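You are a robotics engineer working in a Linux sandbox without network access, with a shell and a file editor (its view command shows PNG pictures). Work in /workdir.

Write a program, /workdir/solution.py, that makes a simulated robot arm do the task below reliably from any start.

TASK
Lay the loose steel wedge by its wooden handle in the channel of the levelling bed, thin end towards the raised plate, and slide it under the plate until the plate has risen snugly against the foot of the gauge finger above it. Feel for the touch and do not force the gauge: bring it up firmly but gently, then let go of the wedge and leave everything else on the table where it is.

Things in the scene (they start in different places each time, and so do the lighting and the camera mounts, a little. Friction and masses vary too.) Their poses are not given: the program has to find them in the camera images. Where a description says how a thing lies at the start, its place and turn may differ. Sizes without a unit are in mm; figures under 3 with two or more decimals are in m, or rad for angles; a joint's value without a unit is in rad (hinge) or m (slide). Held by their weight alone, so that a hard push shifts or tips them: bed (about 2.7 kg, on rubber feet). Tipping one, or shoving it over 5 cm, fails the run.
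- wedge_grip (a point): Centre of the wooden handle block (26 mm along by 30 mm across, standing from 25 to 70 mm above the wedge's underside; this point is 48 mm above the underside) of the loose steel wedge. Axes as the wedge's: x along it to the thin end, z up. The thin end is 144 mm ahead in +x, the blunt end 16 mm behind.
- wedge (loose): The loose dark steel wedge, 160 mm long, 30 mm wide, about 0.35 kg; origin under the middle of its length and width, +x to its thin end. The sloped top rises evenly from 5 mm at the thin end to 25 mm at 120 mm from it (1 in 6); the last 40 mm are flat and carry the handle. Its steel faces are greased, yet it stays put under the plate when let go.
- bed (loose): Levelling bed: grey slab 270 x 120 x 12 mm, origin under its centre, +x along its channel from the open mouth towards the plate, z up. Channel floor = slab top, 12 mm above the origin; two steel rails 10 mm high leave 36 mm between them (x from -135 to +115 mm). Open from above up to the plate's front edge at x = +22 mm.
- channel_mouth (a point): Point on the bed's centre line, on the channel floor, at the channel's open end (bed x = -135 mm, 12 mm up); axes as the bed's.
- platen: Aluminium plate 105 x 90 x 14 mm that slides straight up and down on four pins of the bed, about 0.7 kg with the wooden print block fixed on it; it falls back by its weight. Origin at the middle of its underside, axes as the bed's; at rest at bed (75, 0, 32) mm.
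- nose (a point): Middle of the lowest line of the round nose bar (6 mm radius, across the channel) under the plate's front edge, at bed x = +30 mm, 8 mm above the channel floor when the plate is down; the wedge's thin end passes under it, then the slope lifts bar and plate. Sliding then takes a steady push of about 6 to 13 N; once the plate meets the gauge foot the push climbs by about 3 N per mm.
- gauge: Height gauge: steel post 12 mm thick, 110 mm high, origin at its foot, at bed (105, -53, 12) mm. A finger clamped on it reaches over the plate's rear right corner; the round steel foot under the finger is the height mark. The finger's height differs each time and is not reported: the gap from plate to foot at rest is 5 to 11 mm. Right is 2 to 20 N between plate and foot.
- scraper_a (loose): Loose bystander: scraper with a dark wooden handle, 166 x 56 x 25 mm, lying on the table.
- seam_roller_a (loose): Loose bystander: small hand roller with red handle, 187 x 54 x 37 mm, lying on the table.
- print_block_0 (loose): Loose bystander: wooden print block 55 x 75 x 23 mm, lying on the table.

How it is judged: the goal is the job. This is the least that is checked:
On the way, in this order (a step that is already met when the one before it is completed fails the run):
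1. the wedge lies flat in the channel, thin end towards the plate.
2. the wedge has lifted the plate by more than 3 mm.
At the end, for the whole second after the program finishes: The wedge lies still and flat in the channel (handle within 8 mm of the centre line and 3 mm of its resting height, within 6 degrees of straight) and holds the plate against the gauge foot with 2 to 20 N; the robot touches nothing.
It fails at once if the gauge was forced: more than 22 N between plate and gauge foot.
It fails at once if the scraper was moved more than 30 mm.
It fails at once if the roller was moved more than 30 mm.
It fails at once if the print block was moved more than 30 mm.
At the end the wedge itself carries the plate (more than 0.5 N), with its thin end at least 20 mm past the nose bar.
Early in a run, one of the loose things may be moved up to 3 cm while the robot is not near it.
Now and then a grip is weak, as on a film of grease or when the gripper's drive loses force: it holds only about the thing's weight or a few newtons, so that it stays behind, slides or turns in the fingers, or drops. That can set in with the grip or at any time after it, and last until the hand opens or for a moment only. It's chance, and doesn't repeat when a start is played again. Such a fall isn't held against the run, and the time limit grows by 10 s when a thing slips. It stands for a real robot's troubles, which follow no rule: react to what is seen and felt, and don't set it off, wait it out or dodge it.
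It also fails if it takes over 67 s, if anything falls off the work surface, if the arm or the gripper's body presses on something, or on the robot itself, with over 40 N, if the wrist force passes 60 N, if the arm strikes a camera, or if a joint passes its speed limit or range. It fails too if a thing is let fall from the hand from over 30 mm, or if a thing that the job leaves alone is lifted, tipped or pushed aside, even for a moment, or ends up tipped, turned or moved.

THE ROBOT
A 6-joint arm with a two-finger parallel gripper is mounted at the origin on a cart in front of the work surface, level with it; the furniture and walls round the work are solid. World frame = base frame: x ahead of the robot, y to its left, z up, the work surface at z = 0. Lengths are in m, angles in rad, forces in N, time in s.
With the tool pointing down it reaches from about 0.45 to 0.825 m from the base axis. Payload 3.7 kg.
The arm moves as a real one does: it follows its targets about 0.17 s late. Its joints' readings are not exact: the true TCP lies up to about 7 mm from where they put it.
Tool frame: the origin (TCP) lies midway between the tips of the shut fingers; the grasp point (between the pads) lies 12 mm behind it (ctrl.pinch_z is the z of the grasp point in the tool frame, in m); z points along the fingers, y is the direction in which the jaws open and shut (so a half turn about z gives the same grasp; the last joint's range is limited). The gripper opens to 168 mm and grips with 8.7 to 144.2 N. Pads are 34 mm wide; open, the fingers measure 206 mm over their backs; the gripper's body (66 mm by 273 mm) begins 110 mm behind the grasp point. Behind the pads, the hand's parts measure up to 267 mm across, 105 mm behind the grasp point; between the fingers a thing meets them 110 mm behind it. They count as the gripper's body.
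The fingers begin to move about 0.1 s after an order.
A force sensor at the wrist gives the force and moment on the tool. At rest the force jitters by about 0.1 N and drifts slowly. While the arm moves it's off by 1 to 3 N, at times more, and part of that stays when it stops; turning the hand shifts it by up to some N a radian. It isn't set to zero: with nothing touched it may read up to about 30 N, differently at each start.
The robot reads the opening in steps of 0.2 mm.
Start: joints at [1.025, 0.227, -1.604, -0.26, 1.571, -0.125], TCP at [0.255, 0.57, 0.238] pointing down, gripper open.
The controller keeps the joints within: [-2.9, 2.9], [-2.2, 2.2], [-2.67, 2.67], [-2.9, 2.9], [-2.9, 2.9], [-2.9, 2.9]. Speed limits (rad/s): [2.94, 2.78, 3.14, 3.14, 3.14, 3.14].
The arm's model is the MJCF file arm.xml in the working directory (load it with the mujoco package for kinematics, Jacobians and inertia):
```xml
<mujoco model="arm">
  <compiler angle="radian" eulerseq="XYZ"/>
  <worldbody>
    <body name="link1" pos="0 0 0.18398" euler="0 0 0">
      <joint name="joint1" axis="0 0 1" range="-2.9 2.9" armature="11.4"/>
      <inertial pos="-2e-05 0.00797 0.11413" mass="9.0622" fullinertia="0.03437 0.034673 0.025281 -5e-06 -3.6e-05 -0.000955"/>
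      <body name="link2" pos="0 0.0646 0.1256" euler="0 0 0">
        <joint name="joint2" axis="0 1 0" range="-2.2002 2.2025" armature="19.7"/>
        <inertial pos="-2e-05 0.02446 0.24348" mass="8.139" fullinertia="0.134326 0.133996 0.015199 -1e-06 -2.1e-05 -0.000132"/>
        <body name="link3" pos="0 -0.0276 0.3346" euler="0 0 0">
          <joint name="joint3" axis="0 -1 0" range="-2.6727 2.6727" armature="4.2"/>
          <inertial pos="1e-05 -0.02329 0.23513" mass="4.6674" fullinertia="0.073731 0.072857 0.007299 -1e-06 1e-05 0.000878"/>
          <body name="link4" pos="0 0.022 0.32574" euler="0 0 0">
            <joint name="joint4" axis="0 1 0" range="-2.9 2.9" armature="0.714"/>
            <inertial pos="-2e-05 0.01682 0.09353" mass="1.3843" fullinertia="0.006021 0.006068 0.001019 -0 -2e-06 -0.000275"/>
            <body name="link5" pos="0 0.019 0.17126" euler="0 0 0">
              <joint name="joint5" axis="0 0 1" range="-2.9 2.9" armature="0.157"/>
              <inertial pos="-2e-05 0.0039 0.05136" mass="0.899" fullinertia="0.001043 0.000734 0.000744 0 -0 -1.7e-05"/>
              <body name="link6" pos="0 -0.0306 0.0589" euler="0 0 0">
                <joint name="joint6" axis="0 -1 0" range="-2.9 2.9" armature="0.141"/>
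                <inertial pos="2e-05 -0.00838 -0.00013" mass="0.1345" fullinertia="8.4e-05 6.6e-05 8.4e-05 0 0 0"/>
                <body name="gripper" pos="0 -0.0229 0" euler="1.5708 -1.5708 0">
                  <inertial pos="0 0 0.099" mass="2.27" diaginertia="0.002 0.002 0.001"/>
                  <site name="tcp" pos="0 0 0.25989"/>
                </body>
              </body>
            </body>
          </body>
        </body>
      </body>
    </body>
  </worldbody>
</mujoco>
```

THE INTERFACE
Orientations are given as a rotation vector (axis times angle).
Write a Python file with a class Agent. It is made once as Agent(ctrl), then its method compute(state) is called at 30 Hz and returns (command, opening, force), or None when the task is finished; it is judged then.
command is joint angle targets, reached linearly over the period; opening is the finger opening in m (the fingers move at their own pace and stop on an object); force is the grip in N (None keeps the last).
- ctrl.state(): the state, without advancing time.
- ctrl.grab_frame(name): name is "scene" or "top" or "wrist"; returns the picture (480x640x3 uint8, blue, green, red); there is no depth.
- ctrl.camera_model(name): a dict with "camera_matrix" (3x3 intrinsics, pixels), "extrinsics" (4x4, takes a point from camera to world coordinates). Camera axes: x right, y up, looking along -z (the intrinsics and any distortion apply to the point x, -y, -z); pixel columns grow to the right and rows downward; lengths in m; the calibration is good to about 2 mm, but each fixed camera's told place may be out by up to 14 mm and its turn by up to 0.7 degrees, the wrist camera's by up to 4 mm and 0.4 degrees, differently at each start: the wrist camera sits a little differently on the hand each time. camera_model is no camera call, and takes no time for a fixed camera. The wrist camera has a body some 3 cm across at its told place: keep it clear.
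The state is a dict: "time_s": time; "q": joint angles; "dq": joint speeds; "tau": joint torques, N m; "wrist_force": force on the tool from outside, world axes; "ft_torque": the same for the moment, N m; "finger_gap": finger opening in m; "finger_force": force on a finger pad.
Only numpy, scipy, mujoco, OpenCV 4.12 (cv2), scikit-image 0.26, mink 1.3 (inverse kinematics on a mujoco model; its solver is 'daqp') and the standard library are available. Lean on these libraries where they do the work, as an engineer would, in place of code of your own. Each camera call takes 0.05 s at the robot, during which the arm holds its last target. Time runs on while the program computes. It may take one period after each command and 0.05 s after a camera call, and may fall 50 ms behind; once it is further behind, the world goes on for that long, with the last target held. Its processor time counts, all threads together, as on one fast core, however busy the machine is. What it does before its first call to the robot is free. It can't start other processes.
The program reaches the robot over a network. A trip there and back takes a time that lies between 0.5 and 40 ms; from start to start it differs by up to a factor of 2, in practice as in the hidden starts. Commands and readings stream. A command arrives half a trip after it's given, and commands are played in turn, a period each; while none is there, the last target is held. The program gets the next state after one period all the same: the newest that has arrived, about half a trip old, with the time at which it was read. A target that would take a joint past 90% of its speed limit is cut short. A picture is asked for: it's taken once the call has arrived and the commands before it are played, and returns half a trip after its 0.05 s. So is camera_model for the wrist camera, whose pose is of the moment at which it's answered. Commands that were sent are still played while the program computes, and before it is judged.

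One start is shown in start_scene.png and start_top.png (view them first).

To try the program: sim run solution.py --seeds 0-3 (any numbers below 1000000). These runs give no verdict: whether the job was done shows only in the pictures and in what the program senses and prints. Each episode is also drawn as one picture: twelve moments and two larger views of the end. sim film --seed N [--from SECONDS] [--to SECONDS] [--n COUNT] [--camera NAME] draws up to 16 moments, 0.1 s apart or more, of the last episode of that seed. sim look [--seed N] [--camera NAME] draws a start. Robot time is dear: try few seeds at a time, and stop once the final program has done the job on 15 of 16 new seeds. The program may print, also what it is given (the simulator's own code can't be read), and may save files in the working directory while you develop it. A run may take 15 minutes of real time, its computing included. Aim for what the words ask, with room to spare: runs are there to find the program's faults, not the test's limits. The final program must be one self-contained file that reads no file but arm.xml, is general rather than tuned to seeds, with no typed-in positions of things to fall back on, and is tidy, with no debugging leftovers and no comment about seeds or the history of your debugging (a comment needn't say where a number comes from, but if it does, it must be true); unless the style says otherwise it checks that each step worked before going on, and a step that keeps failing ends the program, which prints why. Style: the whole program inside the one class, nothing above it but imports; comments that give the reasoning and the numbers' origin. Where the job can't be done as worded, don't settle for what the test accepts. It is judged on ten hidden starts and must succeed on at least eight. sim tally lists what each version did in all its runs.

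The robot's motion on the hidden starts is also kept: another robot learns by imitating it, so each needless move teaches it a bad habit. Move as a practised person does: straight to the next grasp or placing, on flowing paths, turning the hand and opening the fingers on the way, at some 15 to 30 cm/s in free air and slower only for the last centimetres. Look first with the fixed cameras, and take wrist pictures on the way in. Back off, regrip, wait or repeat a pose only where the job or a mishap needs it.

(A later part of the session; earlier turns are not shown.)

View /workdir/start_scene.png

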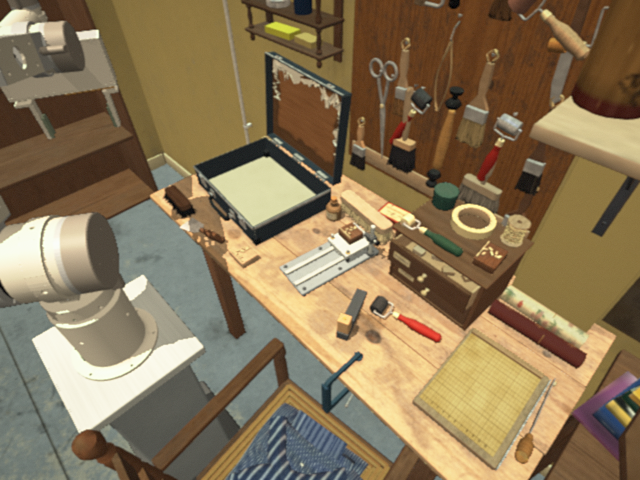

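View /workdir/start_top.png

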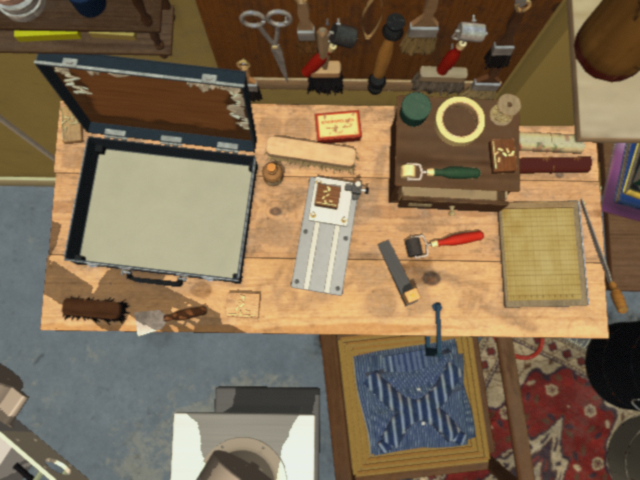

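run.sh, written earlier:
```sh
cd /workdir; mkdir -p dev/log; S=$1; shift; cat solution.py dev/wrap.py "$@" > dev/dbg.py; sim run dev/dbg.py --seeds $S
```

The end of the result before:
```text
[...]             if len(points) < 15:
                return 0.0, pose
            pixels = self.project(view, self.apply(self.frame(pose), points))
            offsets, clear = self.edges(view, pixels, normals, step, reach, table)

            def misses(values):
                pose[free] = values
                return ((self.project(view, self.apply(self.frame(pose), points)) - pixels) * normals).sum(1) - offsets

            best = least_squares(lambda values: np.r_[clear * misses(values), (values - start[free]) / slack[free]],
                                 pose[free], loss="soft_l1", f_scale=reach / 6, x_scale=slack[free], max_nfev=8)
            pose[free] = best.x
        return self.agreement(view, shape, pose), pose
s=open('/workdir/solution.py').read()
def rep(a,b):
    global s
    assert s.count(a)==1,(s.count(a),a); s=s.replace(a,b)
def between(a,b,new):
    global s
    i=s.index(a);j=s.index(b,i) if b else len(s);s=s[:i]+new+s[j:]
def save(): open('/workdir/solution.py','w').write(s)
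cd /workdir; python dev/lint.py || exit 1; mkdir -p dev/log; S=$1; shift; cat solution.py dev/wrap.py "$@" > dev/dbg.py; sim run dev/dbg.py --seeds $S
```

```bash
cd /workdir && cat dev/t8.py; ls dev | head -60; cat dev/wrap.py; sim tally | tail -30
```

View /workdir/start_top.png

```text
from t4 import *
class B(Agent):
    def locate(s,*a):
        r=super().locate(*a);s.R.append(r);return r
o=[]
for s in range(int(sys.argv[1]),int(sys.argv[2])):
    A=B(C(s));A.R=[];A.state=D['st'];A.q=A.state['q'].copy();A.target=A.pose_of(A.hand());A.survey()
    f=[(a[0]+b[0],np.cos(a[1][3]-A.wedge[3])>.9 and np.linalg.norm((a[1]-A.wedge)[:2])<.02) for a,b in zip(A.R[1::2],A.R[2::2])]
    o.append((s,A.R[0][0],max(q for q,k in f if k),max(q for q,k in f if k)-max(q for q,k in f if not k),*A.chest[:2]))
o=np.array(o);print(o.min(0),o.max(0));print(o[o[:,3].argsort()[:8]])
a.png
dbg.py
drop.py
ed.py
k.py
lint.py
log
looks
m.png
m2.png
p0_1799214975.746.pkl
p1.pkl
plot.py
probe0.py
probe1.py
ramp.py
raw.py
refit.py
repush.py
run.sh
show.py
t1.py
t10.py
t2.py
t3.py
t4.py
t5.py
t6.py
t7.py
t8.py
t9.py
tri.py
vis.py
weak.py
wrap.py


import pickle as _pk, time as _tm
_Base = Agent
class Agent(_Base):
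    def __init__(s, c):
        s.L = []; s.V = []; s.F = []; s.ph = None; s.tag = '%.0f' % (_tm.time() % 1e6 * 1e4)
        super().__init__(c)
    def phase(s):
        g = s.script; n = []
        while g is not None and hasattr(g, 'gi_code'):
            n.append(g.gi_code.co_name); g = g.gi_yieldfrom
        return '/'.join([x for x in n if x not in ('job', 'play', 'wait', 'attempt')][:1])
    def view(s, image, m, cam):
        v = super().view(image, m, cam); v.id = len(s.V); s.V.append((image, m, cam, dict(s.state))); return v
    def fit(s, view, shape, pose, depth, *a, **k):
        r = super().fit(view, shape, pose, depth, *a, **k)
        if len(depth) > 3:
            s.F.append((view.id, len(shape), r, pose))
            if s.ph != 'look_again': print('  fit', 'wedge' if len(shape) == 2 else 'bed', '%.2f' % r[0], (r[1][:3] * 1000).round(1), np.degrees(r[1][3:]).round(1))
        return r
    def choose_grasp(s, *a, **k):
        H = super().choose_grasp(*a, **k); h = s.pose_of(H); p = s.hand_on_wedge(H)
        print('  grasp', np.degrees(h[3:5]).round(), h[2].round(3), 'room %.3f' % s.room(s.body_points(p)), s.wedge.round(3)[:4], np.degrees(s.wedge[4:]).round(), s.chest.round(3)[:3]); return H
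    def compute(s, st):
        np.set_printoptions(suppress=True)
        r = None
        try:
            r = super().compute(st)
        finally:
            ph = s.phase()
            if ph != s.ph: print('%.2f' % st['time_s'], ph, getattr(s, 'way_out', '') if ph in ('lift',) else ''); s.ph = ph
            if r is None or (ph == 'put_down' and s.L and s.L[-1]['ph'] != ph):
                _pk.dump((s.L, s.V, s.F), open(f'/workdir/dev/log/{s.tag}.pkl', 'wb')); print('log', s.tag)
        if r is not None:
            s.L.append(dict(st, ph=ph, target=s.target.copy(), bed=s.bed.copy(), held=getattr(s, 'held', None), tare=getattr(s, 'tare', None)))
        return r
version 1, dev/probe0.py: 1 runs, on seeds 0; peak wrist force 0 N, highest fall 0 mm, largest shift of a thing to be left alone 0 mm
version 2, dev/probe1.py: 1 runs, on seeds 0; peak wrist force 4 N, highest fall 0 mm, largest shift of a thing to be left alone 0 mm
version 3, dev/dbg.py: 2 runs, on seeds 0-1; peak wrist force 29 N, highest fall 0 mm, largest shift of a thing to be left alone 0 mm
version 4, dev/dbg.py: 3 runs, on seeds 0-2; peak wrist force 0 N, highest fall 0 mm, largest shift of a thing to be left alone 0 mm
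version 5, dev/dbg.py: 3 runs, on seeds 0-2; peak wrist force 24 N, highest fall 0 mm, largest shift of a thing to be left alone 0 mm
version 6, dev/dbg.py: 4 runs, on seeds 2,5,11,32; peak wrist force 2 N, highest fall 0 mm, largest shift of a thing to be left alone 0 mm
version 7, dev/dbg.py: 4 runs, on seeds 2,5,11,32; peak wrist force 68 N, highest fall 1 mm, largest shift of a thing to be left alone 0 mm
version 8, dev/dbg.py: 5 runs, on seeds 8,11,19,32,45; peak wrist force 63 N, highest fall 0 mm, largest shift of a thing to be left alone 56 mm
version 9, dev/dbg.py: 6 runs, on seeds 8,11,20,23,29,57; peak wrist force 36 N, highest fall 0 mm, largest shift of a thing to be left alone 7 mm
version 10, dev/dbg.py: 4 runs, on seeds 3,9,13-14; peak wrist force 17 N, highest fall 31 mm, largest shift of a thing to be left alone 0 mm
version 11, dev/dbg.py: 3 runs, on seeds 9,16,25; peak wrist force 20 N, highest fall 45 mm, largest shift of a thing to be left alone 1 mm
The program as it stands hasn't run.
```

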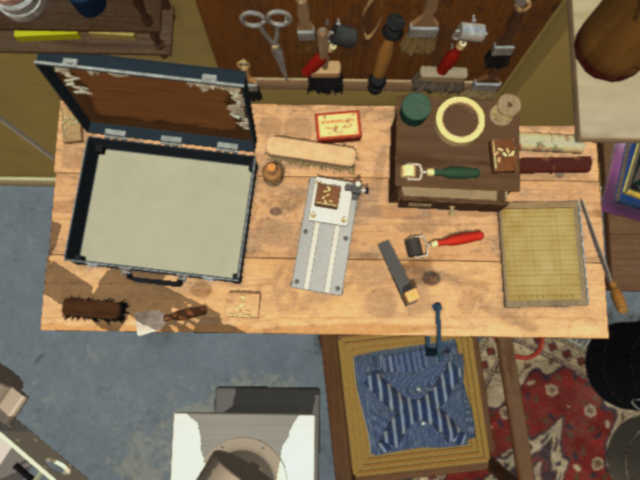

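```bash
cd /workdir && cat > dev/t11.py <<'E'
from t4 import *
import time
o=[]
for s in range(0,60):
    A=Agent(C(s));A.state=D['st'];A.q=A.state['q'].copy();A.target=A.pose_of(A.hand());A.survey()
    top=A.fixed_view('top');middle=np.r_[A.unproject(top,(320,240),0),0,0,0]
    t=time.process_time()
    light, points = A.flatten(top, top.light, middle, 0.56, 0.004)
    dark = np.clip((0.75 - light / np.percentile(light[100:180, 100:180], 50)) / 0.25, 0, 1)
    best=[]
    for yaw in np.arange(-0.16,0.161,0.02):
        template = np.zeros((58, 83), np.float32)
        template[:8, :75] = template[8:, 75:] = -1
        template[8:, :75] = 0.15
        template[8:13, :75] = template[8:, 70:75] = 1
        template=np.pad(template,14)
        T=cv2.warpAffine(template,cv2.getRotationMatrix2D((89,22),np.degrees(yaw),1),template.shape[::-1])
        sc=cv2.filter2D(dark,-1,T,anchor=(89,22))
        sc[np.linalg.norm(points - A.bed[:3], axis=-1) > 0.3] = -np.inf
        best.append((sc.max(),yaw,*points.reshape(-1,3)[sc.argmax()][:2]))
    b=max(best);o.append((*b,*(b[2:]-A.chest[:2]),time.process_time()-t))
np.set_printoptions(suppress=True,precision=3);o=np.array(o);print(o[:20]);print(o.mean(0),o.std(0),o.min(0),o.max(0),sep='\n')
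E
cd /workdir; PYTHONPATH=dev:. python dev/t11.py
```

```text
Traceback (most recent call last):
  File "/workdir/dev/t11.py", line 1, in <module>
    from t4 import *
  File "/workdir/dev/t4.py", line 2, in <module>
    from k import *
  File "/workdir/dev/k.py", line 1, in <module>
    import mujoco,numpy as np,pickle,glob,cv2
ModuleNotFoundError: No module named 'cv2'
```

```bash
cd /workdir; echo $PYTHONPATH; python dev/t11.py
```

```text
[[805.027  -0.06    0.646  -0.327   0.008   0.004   0.06 ]
 [656.672  -0.      0.67   -0.303   0.      0.      0.07 ]
 [818.827  -0.02    0.666  -0.307   0.      0.004   0.068]
 [828.54   -0.      0.658  -0.319   0.      0.      0.066]
 [874.5    -0.      0.634  -0.303   0.      0.      0.061]
 [797.345  -0.      0.646  -0.307   0.      0.      0.06 ]
 [793.584  -0.06    0.658  -0.307   0.012   0.004   0.067]
 [840.096  -0.      0.666  -0.291   0.      0.      0.07 ]
 [873.074  -0.      0.646  -0.303   0.      0.      0.068]
 [745.562  -0.06    0.654  -0.327   0.008   0.004   0.066]
 [691.559  -0.02    0.658  -0.283   0.      0.004   0.067]
 [719.159  -0.04    0.63   -0.319   0.004   0.004   0.065]
 [797.363  -0.08    0.646  -0.299   0.012   0.008   0.066]
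 [772.607  -0.      0.67   -0.319   0.      0.      0.067]
 [713.625  -0.      0.638  -0.311   0.      0.      0.065]
 [819.936  -0.04    0.658  -0.319   0.004   0.004   0.063]
 [764.987  -0.      0.65   -0.319   0.      0.      0.069]
 [743.477  -0.      0.662  -0.319   0.      0.      0.066]
 [797.575  -0.02    0.654  -0.319   0.004   0.004   0.071]
 [687.35   -0.02    0.65   -0.299   0.      0.004   0.069]]
[776.183  -0.03    0.649  -0.31    0.004   0.003   0.067]
[70.5    0.029  0.012  0.012  0.005  0.003  0.004]
[587.898  -0.08    0.63   -0.335  -0.008  -0.004   0.059]
[886.108   0.04    0.67   -0.283   0.012   0.008   0.076]
```

```bash
cd /workdir; PYTHONPATH=dev:$PYTHONPATH python - <<'E'
from ed import *
rep("""        # A shape is a list of convex parts (corners, greyness), lowest first. Sizes are the
        # task's, but for the print block on the plate, which was measured in wrist pictures.
""","""        # A shape is a list of convex parts (corners, look), lowest first. Sizes are the task's,
        # but for the slab's screws and the block on the plate, which were measured in wrist pictures.
""")
rep("""        self.strokes = []
        self.opening, self.grip = self.OPENING, self.CARRY_GRIP
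        self.held = None      # the wedge's frame in the hand's, while it is held
        self.freedom = self.LEVEL
""","""        self.strokes = []
        self.opening, self.grip = self.OPENING, self.CARRY_GRIP
        self.bed = self.wedge = self.chest = None     # poses, as last seen
        self.freedom = self.LEVEL                     # of the wedge's pose in a fit
        self.way_out = None                           # the slide that frees the wedge before it is lifted
        self.held = self.width = None                 # the wedge's frame in the hand's, and the finger gap on it
        self.tare = self.tared_weight = None          # the force sensor's zero, and the load it was taken with
""")
rep("""        # 0.27 is the friction measured while sliding short of the plate.
""","""        # 0.27 is the floor's typical friction, as felt in trial slides short of the plate.
""")
rep("""        scores[np.linalg.norm(points - self.bed[:3], axis=-1) > 0.3] = -np.inf
        return np.r_[""","""        scores[np.linalg.norm(points - self.bed[:3], axis=-1) > 0.3] = -np.inf    # further off it is not in the way
        # It stands square to the robot within a few degrees, too few to measure well here. It is
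        # taken to be turned that much the way that leaves less room.
        return np.r_[""")
rep('''"""Time for a stroke at the speed (m/s), turning at under half the wrist's speed limit."""
        way = pose - self.goal()
        spin = 1.4 * self.frame(pose)[2, 2]       # a leaning hand's turn asks more of the wrist's joints
''','''"""Time for a stroke that cruises at the speed (m/s), its 0.7 s ramps included."""
        way = pose - self.goal()
        # Under half the wrist's speed limit, and less for a leaning hand, whose turn asks more of the joints.
        spin = 1.4 * self.frame(pose)[2, 2]
''')
rep("""            now = pixels(0.0)
""","""            now = pixels(0.0)
            # The gripper fills the lower part of the picture, and faster than 170 px/s the edges smear.
""")
rep("""            inside = drawing > 0.7
""","""            inside = drawing > self.TABLE[0]      # the metal parts
""")
rep("""            yield from self.play(leaving=0.4)
        self.way_out""","""            yield from self.play(leaving=0.4)
        else:
            raise self.Mishap("the wedge is seen in a different place each time")
        self.way_out""")
save()
E
python dev/lint.py; bash dev/run.sh 20,25
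```

```text
undefined set() unused {'compute'} longest 119
undefined set() unused {'compute'} longest 119
seed 20: ran (19.71 s, 0.34 s of it while the program computed)
  peaks (forces smoothed over 0.04 s; joint_speed as a share of its limit): {'wrist_N': 28.25, 'joint_speed': 0.24}
  printed:
      grasp [90.  0.] 0.055 room 0.059 [ 0.396 -0.433 -0.     6.18 ] [0. 0.] [ 0.628 -0.342  0.   ]
    0.00 reach 
      fit wedge 0.73 [ 403.4 -436.9  -10.9] [353.3   0.    0. ]
      grasp [90.  0.] 0.055 room 0.059 [ 0.403 -0.437 -0.011  6.167] [0. 0.] [ 0.636 -0.345 -0.011]
      fit wedge 0.74 [ 403.7 -436.6  -10.5] [353.3   0.    0. ]
    5.99 grasp 
      fit wedge 0.83 [ 405.9 -435.9   -6.5] [353.8   0.    0. ]
    6.42 lift [-0.00496571  0.00058455]
    7.19 carry 
      fit bed 0.64 [ 550.1 -194.5   -6. ] [-5.7  0.   0. ]
      fit bed 0.62 [ 550.3 -195.1   -6.7] [-5.6  0.   0. ]
    9.37 lay 
    11.53 slide 
    The plate bears on the gauge with about 11 N (the push climbed from 3.8 to 9.9 N).
    17.40 finish 
      fit wedge 0.88 [ 501.3 -191.8    2.5] [-5.8  0.6 -0.3]
    18.33  
    log 2210794997
seed 25: ran (20.11 s, 0.3 s of it while the program computed)
  peaks (forces smoothed over 0.04 s; joint_speed as a share of its limit): {'wrist_N': 24.07, 'joint_speed': 0.47}
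  printed:
      grasp [-90.   0.] 0.055 room 0.095 [ 0.42  -0.478 -0.     1.367] [0. 0.] [ 0.621 -0.329  0.   ]
    0.00 reach 
      fit wedge 0.92 [ 423.9 -470.9   -4. ] [76.7  0.   0. ]
      grasp [-90.   0.] 0.055 room 0.097 [ 0.424 -0.471 -0.004  1.338] [0. 0.] [ 0.625 -0.322 -0.004]
      fit wedge 0.88 [ 423.5 -470.6   -6.2] [76.6  0.   0. ]
    6.18 grasp 
      fit wedge 0.97 [ 423.6 -467.7   -5.5] [76.7  0.   0. ]
    6.62 lift [0. 0.]
    7.16 carry 
      fit bed 0.76 [ 543.1 -123.7   -4.3] [-11.2   0.    0. ]
      fit bed 0.74 [ 543.2 -124.9   -5.2] [-11.4   0.    0. ]
    9.71 lay 
    11.93 slide 
    The plate bears on the gauge with about 11 N (the push climbed from 5.0 to 12.6 N).
    17.79 finish 
      fit wedge 0.91 [ 495.9 -115.6    1.5] [-11.4   0.3  -0.3]
    18.73  
    log 2210794617
seed 20 drawn, picture: /workdir/pics/film_38_20.png
seed 25 drawn, picture: /workdir/pics/film_38_25.png
2 run
```

```bash
cd /workdir; python dev/show.py 2210794997 2210794617; cp dev/m.png dev/a.png; python dev/ramp.py 2; cat dev/ramp.py
```

View /workdir/dev/a.png

View /workdir/dev/m.png

View /workdir/pics/film_38_20.png

```text
from t4 import *
from plot import *
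A=Agent(C(0));T=[]
for f in sorted(glob.glob('dev/log/2*.pkl'))[-int(sys.argv[1]):]:
    L=pickle.load(open(f,'rb'))[0]
    import itertools
    for ph,g in itertools.groupby(L,lambda l:l['ph']):
        if ph!='slide': continue
        R=[]
        for l in g:
            A.state=l;A.bed=l['bed'];A.held=l['held'];A.tare=l['tare'];A.tared_weight=3.4
            R.append((A.tip_x()*1e3,A.push(),*A.felt(),l['finger_gap']*1e3,l['finger_force']))
        R=np.array(R);k=R[:,0]>R[-1,0]-12;k[:R[:,0].argmin()]=0;R=R[k]
        T.append(plot(R[:,0],np.c_[R[:,1],R[:,3],R[:,4]/2,R[:,8]-R[0,8],R[:,6]*5,R[:,5]*5],f[8:18]+' push Fy Fz/2 gap 5My 5Mx',475,260))
T+=[T[0]*0]*(-len(T)%4)
cv2.imwrite('dev/m.png',np.vstack([np.hstack(T[i:i+4]) for i in range(0,len(T),4)]))
```

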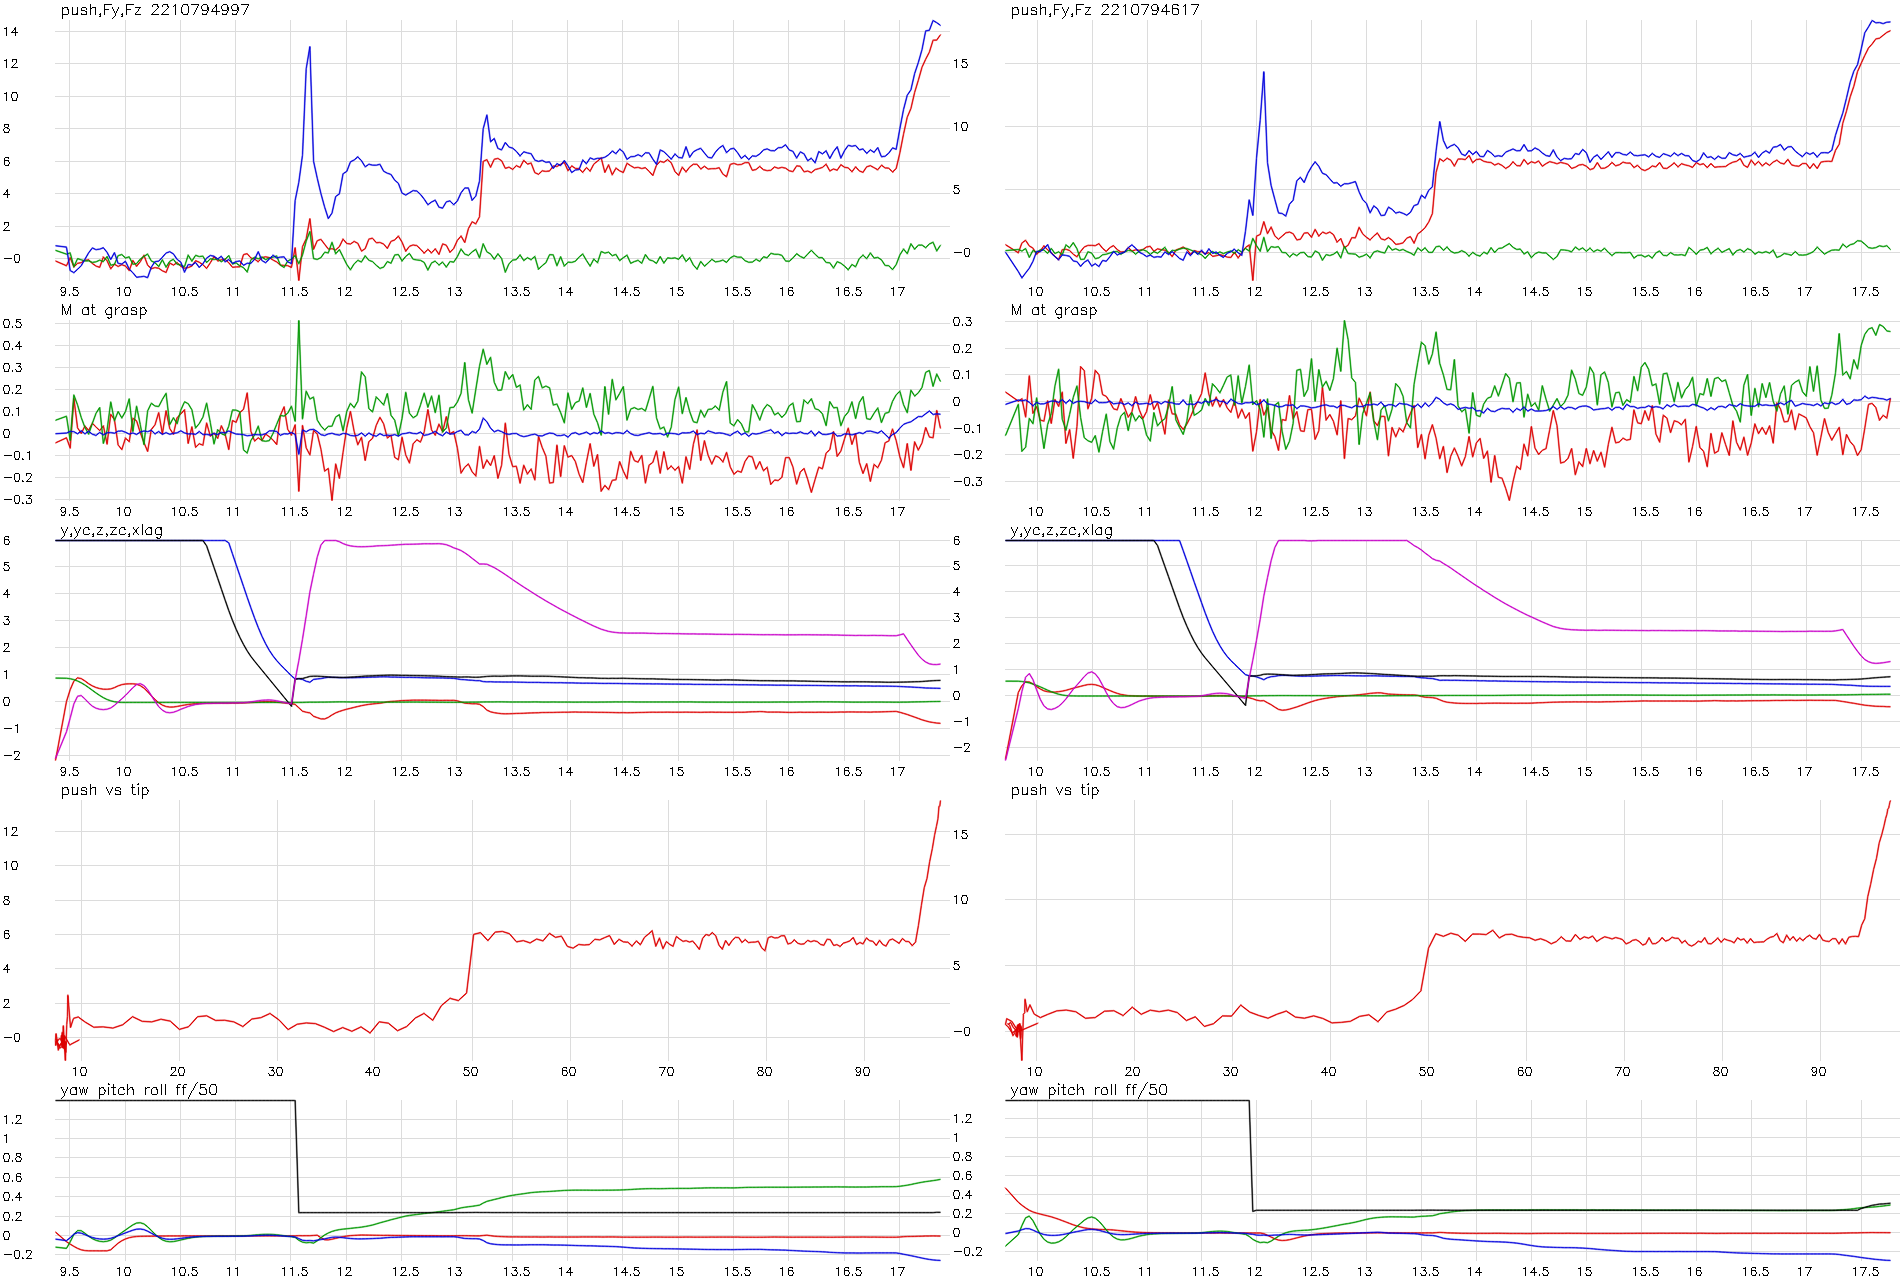

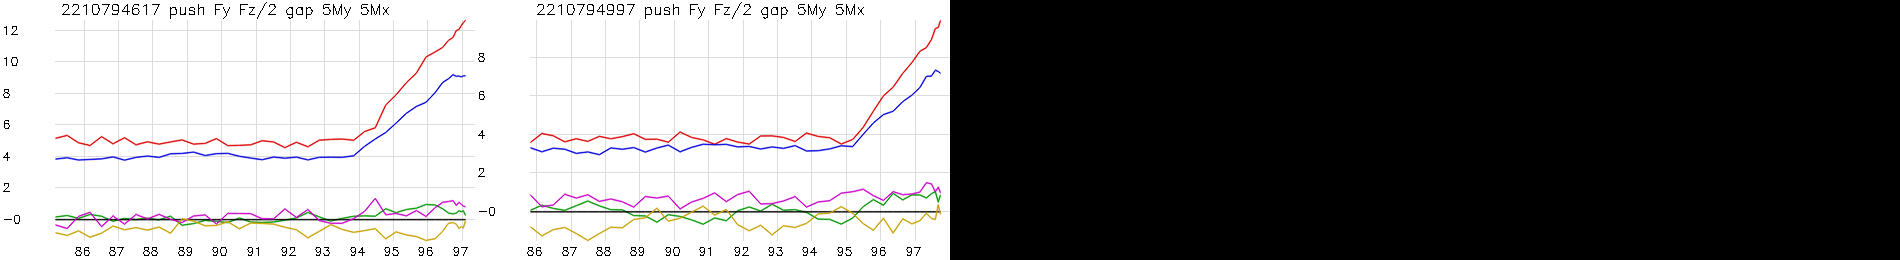

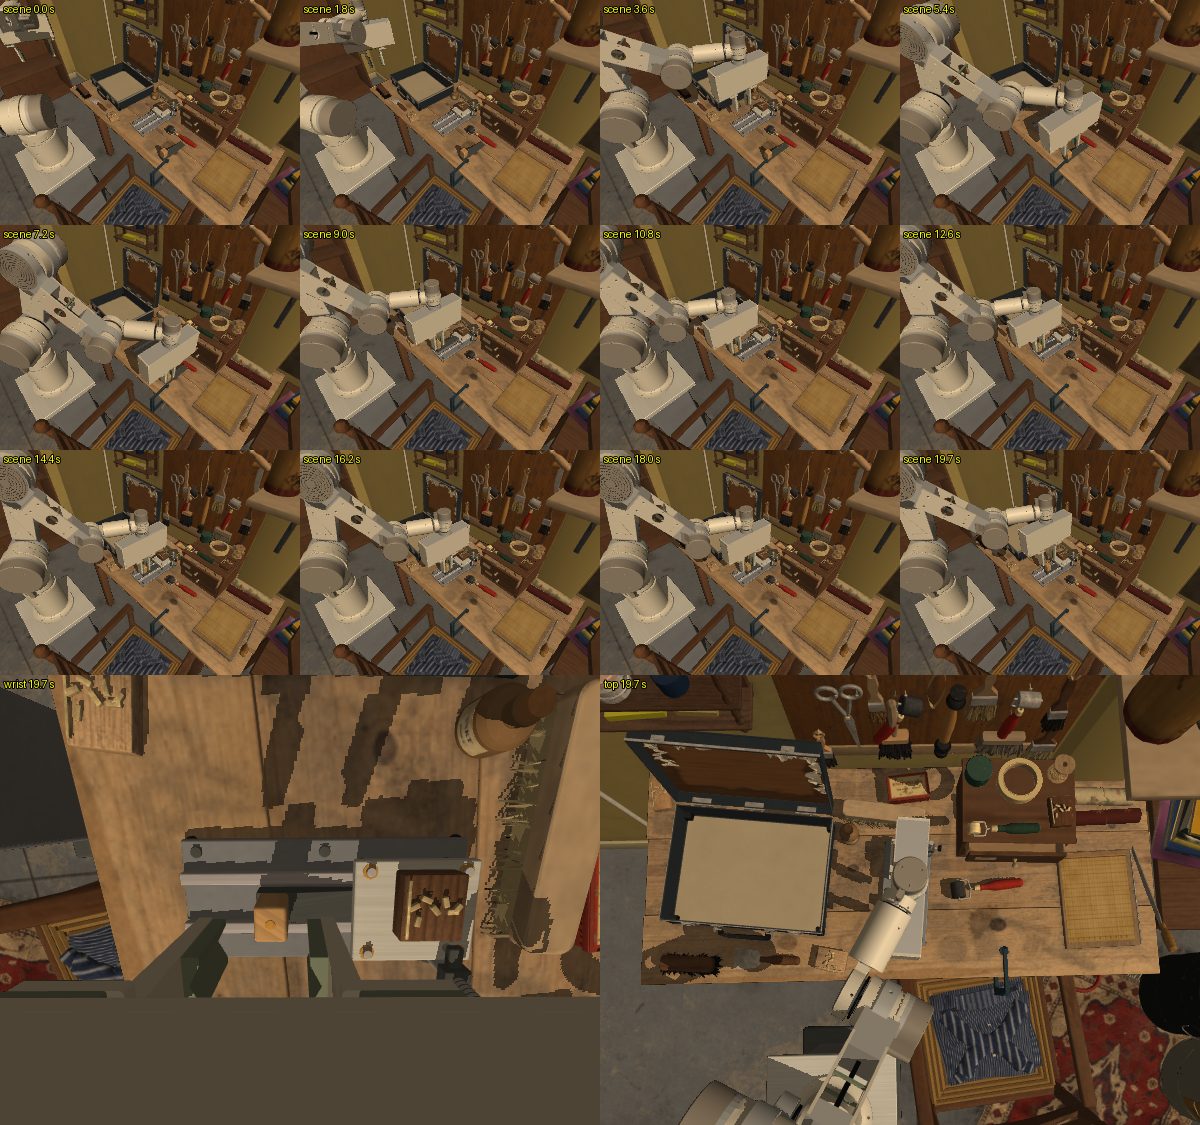

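```bash
cd /workdir; python dev/raw.py 2210794997 5.8 7.6 | head -70; python dev/show.py 2210794997 >/dev/null
```

View /workdir/dev/m2.png

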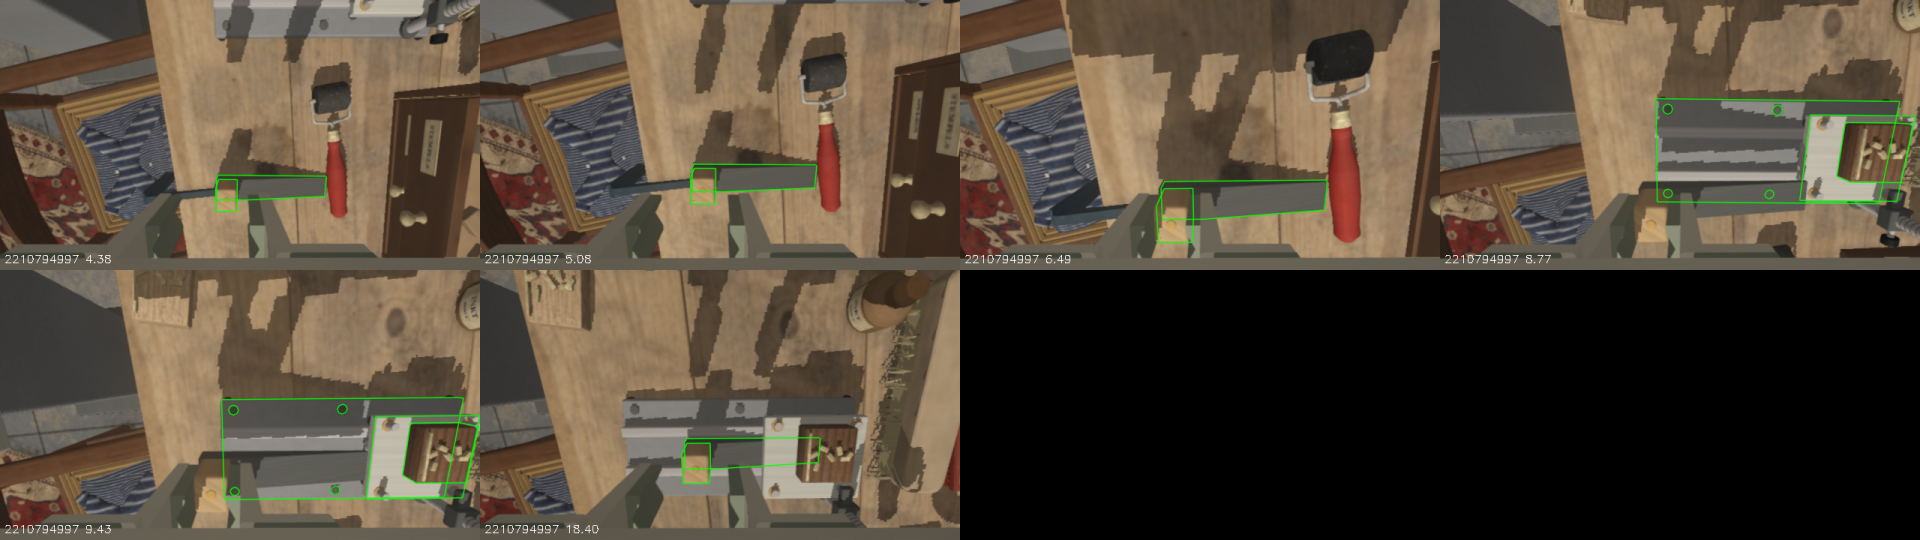

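```bash
cd /workdir; python - <<'E'
import pickle,numpy as np
np.set_printoptions(suppress=True,precision=1)
L=pickle.load(open('dev/log/2210794997.pkl','rb'))[0]
f0=[l for l in L if l['time_s']>5.8][0]['wrist_force']
for l in L:
    if 5.8<l['time_s']<7.4: print('%.2f'%l['time_s'],l['ph'],np.array(l['wrist_force'])-f0,'%.1f'%(l['finger_gap']*1e3),l['target'][:3]*1e3)
E
python dev/lint.py
```

```text
5.83 reach [0. 0. 0.] 56.0 [ 401.2 -436.3   46.9]
5.86 reach [0.2 0.3 0.4] 56.0 [ 401.2 -436.3   46.1]
5.89 reach [ 0.1 -0.  -0.1] 56.0 [ 401.2 -436.3   45.4]
5.92 reach [ 0.3 -1.5  0. ] 56.0 [ 401.2 -436.3   45. ]
5.96 reach [-0.4 -0.9  0.2] 56.0 [ 401.2 -436.3   44.7]
5.99 grasp [-0.5 -0.5  0.3] 56.0 [ 401.2 -436.3   44.6]
6.03 grasp [-0.5 -1.   0. ] 56.0 [ 401.2 -436.3   44.5]
6.06 grasp [-0.1 -0.7 -0. ] 56.0 [ 401.2 -436.3   44.5]
6.09 grasp [-0.3 -0.4  0.4] 56.0 [ 401.2 -436.3   44.5]
6.12 grasp [ 0.1 -0.4  0.1] 55.4 [ 401.2 -436.3   44.5]
6.16 grasp [-0.2 -0.5  0.7] 52.7 [ 401.2 -436.3   44.5]
6.19 grasp [ 0.2 -0.4  0.6] 48.6 [ 401.2 -436.3   44.5]
6.22 grasp [ 0.2 -0.5  1. ] 44.0 [ 401.2 -436.3   44.5]
6.26 grasp [-0.  -0.4  1.1] 39.2 [ 401.2 -436.3   44.5]
6.29 grasp [-0.  -0.5  1.1] 34.0 [ 401.2 -436.3   44.5]
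6.33 grasp [ 6.2 -0.8  2.6] 28.9 [ 401.2 -436.3   44.5]
6.36 grasp [ 4.7 -1.   1.8] 25.7 [ 401.2 -436.3   44.5]
6.39 grasp [ 4.7 -0.3  2. ] 25.7 [ 401.2 -436.3   44.5]
6.42 lift [ 4.8 -0.   2.7] 25.7 [ 401.2 -436.3   44.5]
6.53 lift [5.4 0.4 5.7] 25.7 [ 401.1 -436.3   44.5]
6.56 lift [5.5 0.2 5.7] 25.7 [ 400.9 -436.2   44.6]
6.59 lift [5.1 0.3 5.5] 25.7 [ 400.5 -436.2   44.6]
6.62 lift [5.4 0.5 5.7] 25.7 [ 399.9 -436.1   44.7]
6.66 lift [5.1 0.5 5.7] 25.7 [ 399.1 -436.    44.7]
6.69 lift [5.2 0.4 5.7] 25.7 [ 398.4 -435.9   44.8]
6.72 lift [6.1 0.1 7.1] 25.7 [ 397.7 -435.9   44.9]
6.76 lift [8.8 0.5 7.6] 25.7 [ 397.1 -435.8   45.2]
6.79 lift [11.2 -2.1  4.3] 25.7 [ 396.6 -435.7   45.8]
6.83 lift [14.2 -3.8  0.2] 25.7 [ 396.4 -435.7   46.9]
6.86 lift [16.9 -4.5 -1.1] 25.7 [ 396.3 -435.7   48.5]
6.89 lift [19.2 -4.4 -3.1] 25.9 [ 396.3 -435.7   50.9]
6.92 lift [20.4 -4.  -5.2] 25.9 [ 396.3 -435.7   53.9]
6.96 lift [21.4 -3.6 -5.8] 25.9 [ 396.2 -435.7   57.6]
6.99 lift [23.1 -3.2 -6.5] 25.9 [ 396.2 -435.7   61.9]
7.03 lift [24.2 -3.  -6.9] 25.9 [ 396.2 -435.7   66.7]
7.06 lift [25.8 -3.1 -7.1] 25.9 [ 396.2 -435.7   71.9]
7.09 lift [26.7 -2.7 -8.6] 25.9 [ 396.2 -435.7   77.2]
7.12 lift [27.1 -2.  -9.3] 25.9 [ 396.1 -435.7   82.5]
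7.16 lift [26.9 -1.  -8.7] 25.9 [ 396.1 -435.7   87.7]
7.19 carry [26.2 -0.1 -7.9] 25.9 [ 396.1 -435.7   92.5]
7.29 carry [-2.7  0.2 -4.8] 25.7 [ 396.1 -435.6   96.8]
7.33 carry [-1.4 -0.8 -3.1] 25.7 [ 396.1 -435.3  100.5]
7.36 carry [-0.8 -1.1 -1.3] 25.7 [ 396.2 -434.7  103.5]
7.39 carry [ 0.  -1.2 -1.8] 25.7 [ 396.2 -433.8  105.8]
undefined set() unused {'compute'} longest 119
```

```bash
cd /workdir; sim run solution.py --seeds 100-103; sim tally | tail -2
```

```text
seed 100: ran (20.77 s, 0.33 s of it while the program computed)
  peaks (forces smoothed over 0.04 s; joint_speed as a share of its limit): {'wrist_N': 22.95, 'joint_speed': 0.26}
  printed:
    The plate bears on the gauge with about 11 N (the push climbed from 4.7 to 12.3 N).
seed 101: ran (20.07 s, 0.32 s of it while the program computed)
  peaks (forces smoothed over 0.04 s; joint_speed as a share of its limit): {'wrist_N': 19.45, 'joint_speed': 0.47}
  printed:
    The plate bears on the gauge with about 11 N (the push climbed from 4.3 to 11.2 N).
seed 102: ran (21.94 s, 0.36 s of it while the program computed)
  peaks (forces smoothed over 0.04 s; joint_speed as a share of its limit): {'wrist_N': 16.79, 'joint_speed': 0.46}
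  printed:
    The plate bears on the gauge with about 11 N (the push climbed from 3.3 to 8.5 N).
seed 103: ran (25.47 s, 1.09 s of it while the program computed)
  peaks (forces smoothed over 0.04 s; joint_speed as a share of its limit): {'wrist_N': 27.95, 'joint_speed': 0.51}
  printed:
    Mishap: the grip feels too weak to carry the wedge
    The plate bears on the gauge with about 11 N (the push climbed from 6.3 to 15.6 N).
seed 100 drawn, picture: /workdir/pics/film_42_100.png
seed 101 drawn, picture: /workdir/pics/film_42_101.png
seed 102 drawn, picture: /workdir/pics/film_42_102.png
seed 103 drawn, picture: /workdir/pics/film_42_103.png
4 run
version 12, dev/dbg.py: 2 runs, on seeds 20,25; peak wrist force 28 N, highest fall 0 mm, largest shift of a thing to be left alone 6 mm
version 13, solution.py as it stands: 4 runs, on seeds 100-103; peak wrist force 28 N, highest fall 0 mm, largest shift of a thing to be left alone 0 mm
```

View /workdir/pics/film_42_103.png

```bash
cd /workdir; cat > dev/ends.py <<'E'
import cv2,sys,glob,os,numpy as np
T=[]
for s in sys.argv[1:]:
    f=max(glob.glob(f'pics/film_*_{s}.png'),key=os.path.getmtime);im=cv2.imread(f)[675:].copy()
    cv2.putText(im,s,(10,420),0,1.5,(0,255,255),3);T.append(cv2.resize(im,(960,360),interpolation=cv2.INTER_AREA))
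T+=[T[0]*0]*(len(T)%2)
cv2.imwrite('dev/e.png',np.vstack([np.hstack(T[i:i+2]) for i in range(0,len(T),2)]))
E
python dev/ends.py 100 101 102 103
```

View /workdir/dev/e.png

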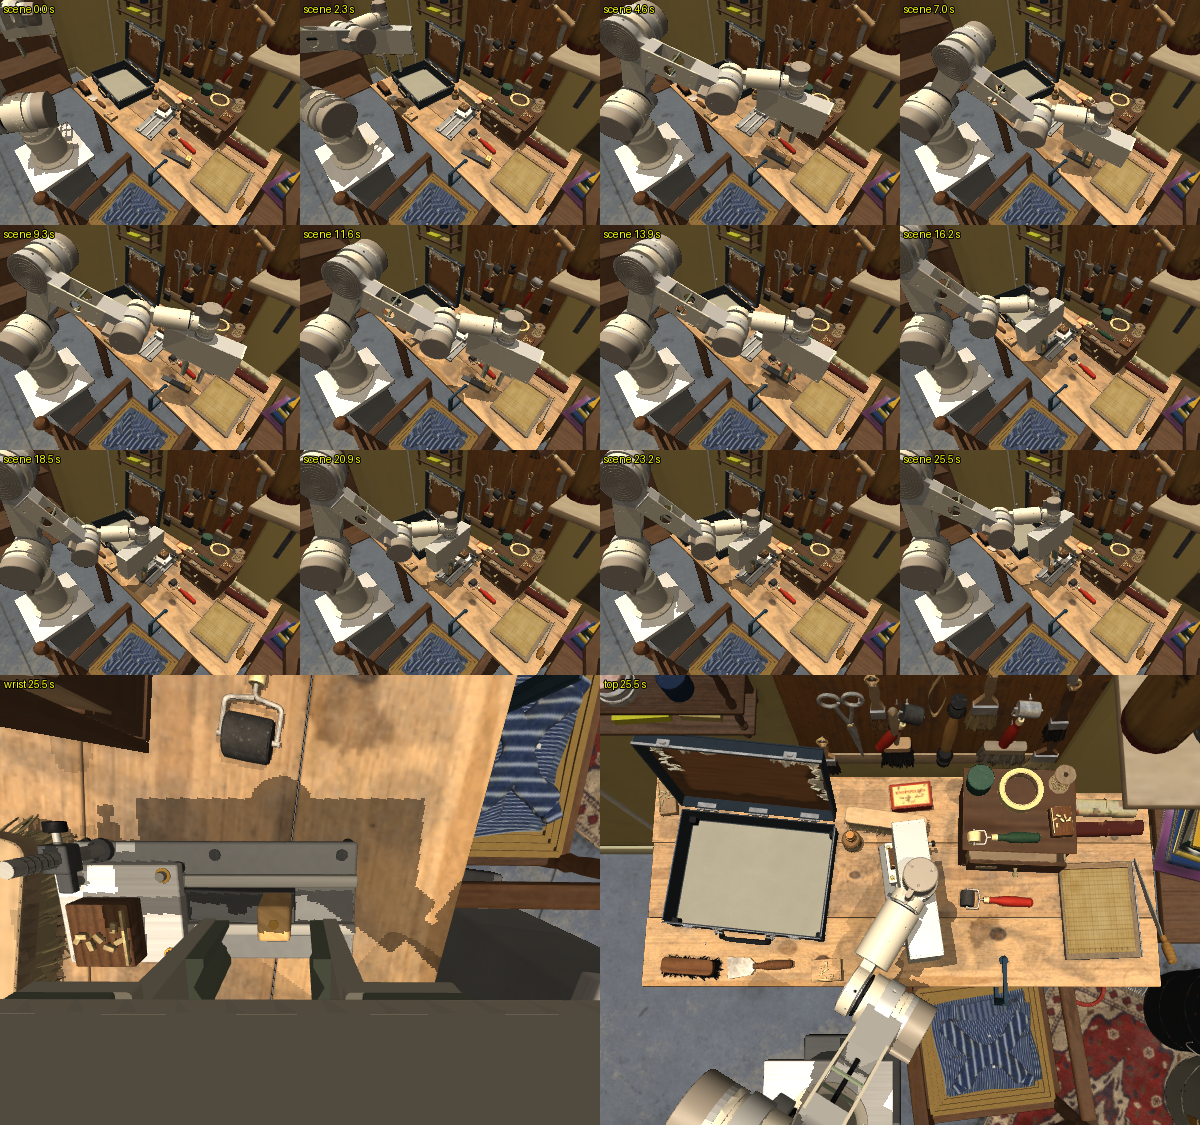

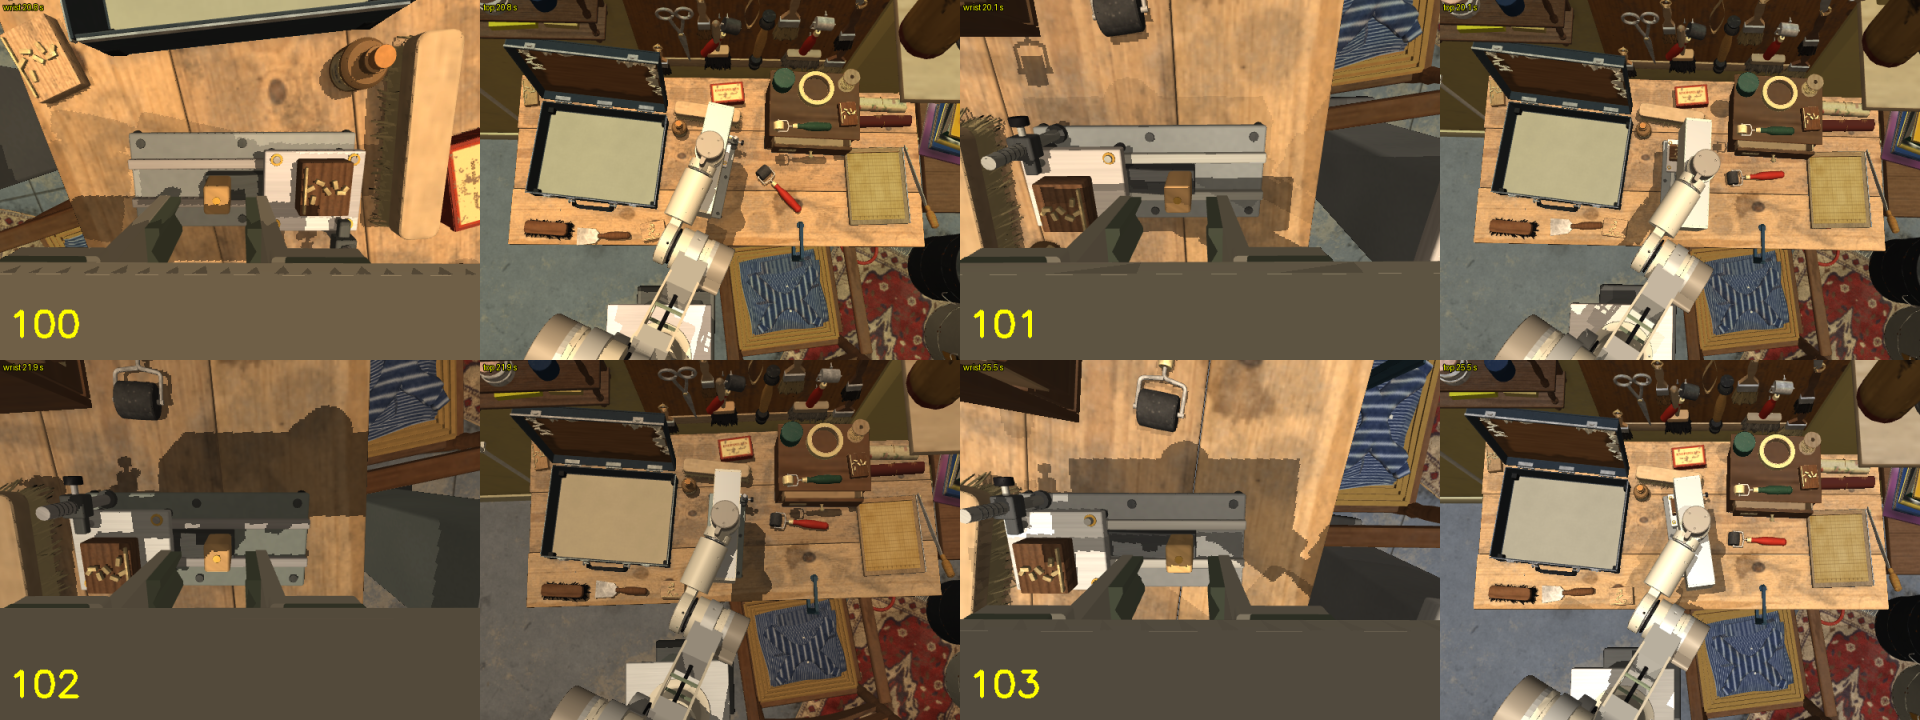

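```bash
cd /workdir; sim run solution.py --seeds 104-107; sim tally | tail -1; python dev/ends.py 104 105 106 107
```

View /workdir/dev/e.png

```text
seed 104: ran (19.75 s, 0.38 s of it while the program computed)
  peaks (forces smoothed over 0.04 s; joint_speed as a share of its limit): {'wrist_N': 18.18, 'joint_speed': 0.46}
  printed:
    The plate bears on the gauge with about 11 N (the push climbed from 3.6 to 9.1 N).
seed 105: ran (17.99 s, 0.32 s of it while the program computed)
  peaks (forces smoothed over 0.04 s; joint_speed as a share of its limit): {'wrist_N': 20.52, 'joint_speed': 0.53}
  printed:
    The plate bears on the gauge with about 11 N (the push climbed from 4.6 to 11.3 N).
seed 106: ran (18.33 s, 0.35 s of it while the program computed)
  peaks (forces smoothed over 0.04 s; joint_speed as a share of its limit): {'wrist_N': 25.43, 'joint_speed': 0.28}
  printed:
    The plate bears on the gauge with about 11 N (the push climbed from 5.4 to 13.8 N).
seed 107: ran (20.12 s, 0.42 s of it while the program computed)
  peaks (forces smoothed over 0.04 s; joint_speed as a share of its limit): {'wrist_N': 22.98, 'joint_speed': 0.41}
  printed:
    The plate bears on the gauge with about 11 N (the push climbed from 4.7 to 11.8 N).
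seed 104 drawn, picture: /workdir/pics/film_46_104.png
seed 105 drawn, picture: /workdir/pics/film_46_105.png
seed 106 drawn, picture: /workdir/pics/film_46_106.png
seed 107 drawn, picture: /workdir/pics/film_46_107.png
4 run
version 13, solution.py as it stands: 8 runs, on seeds 100-107; peak wrist force 28 N, highest fall 0 mm, largest shift of a thing to be left alone 1 mm
```

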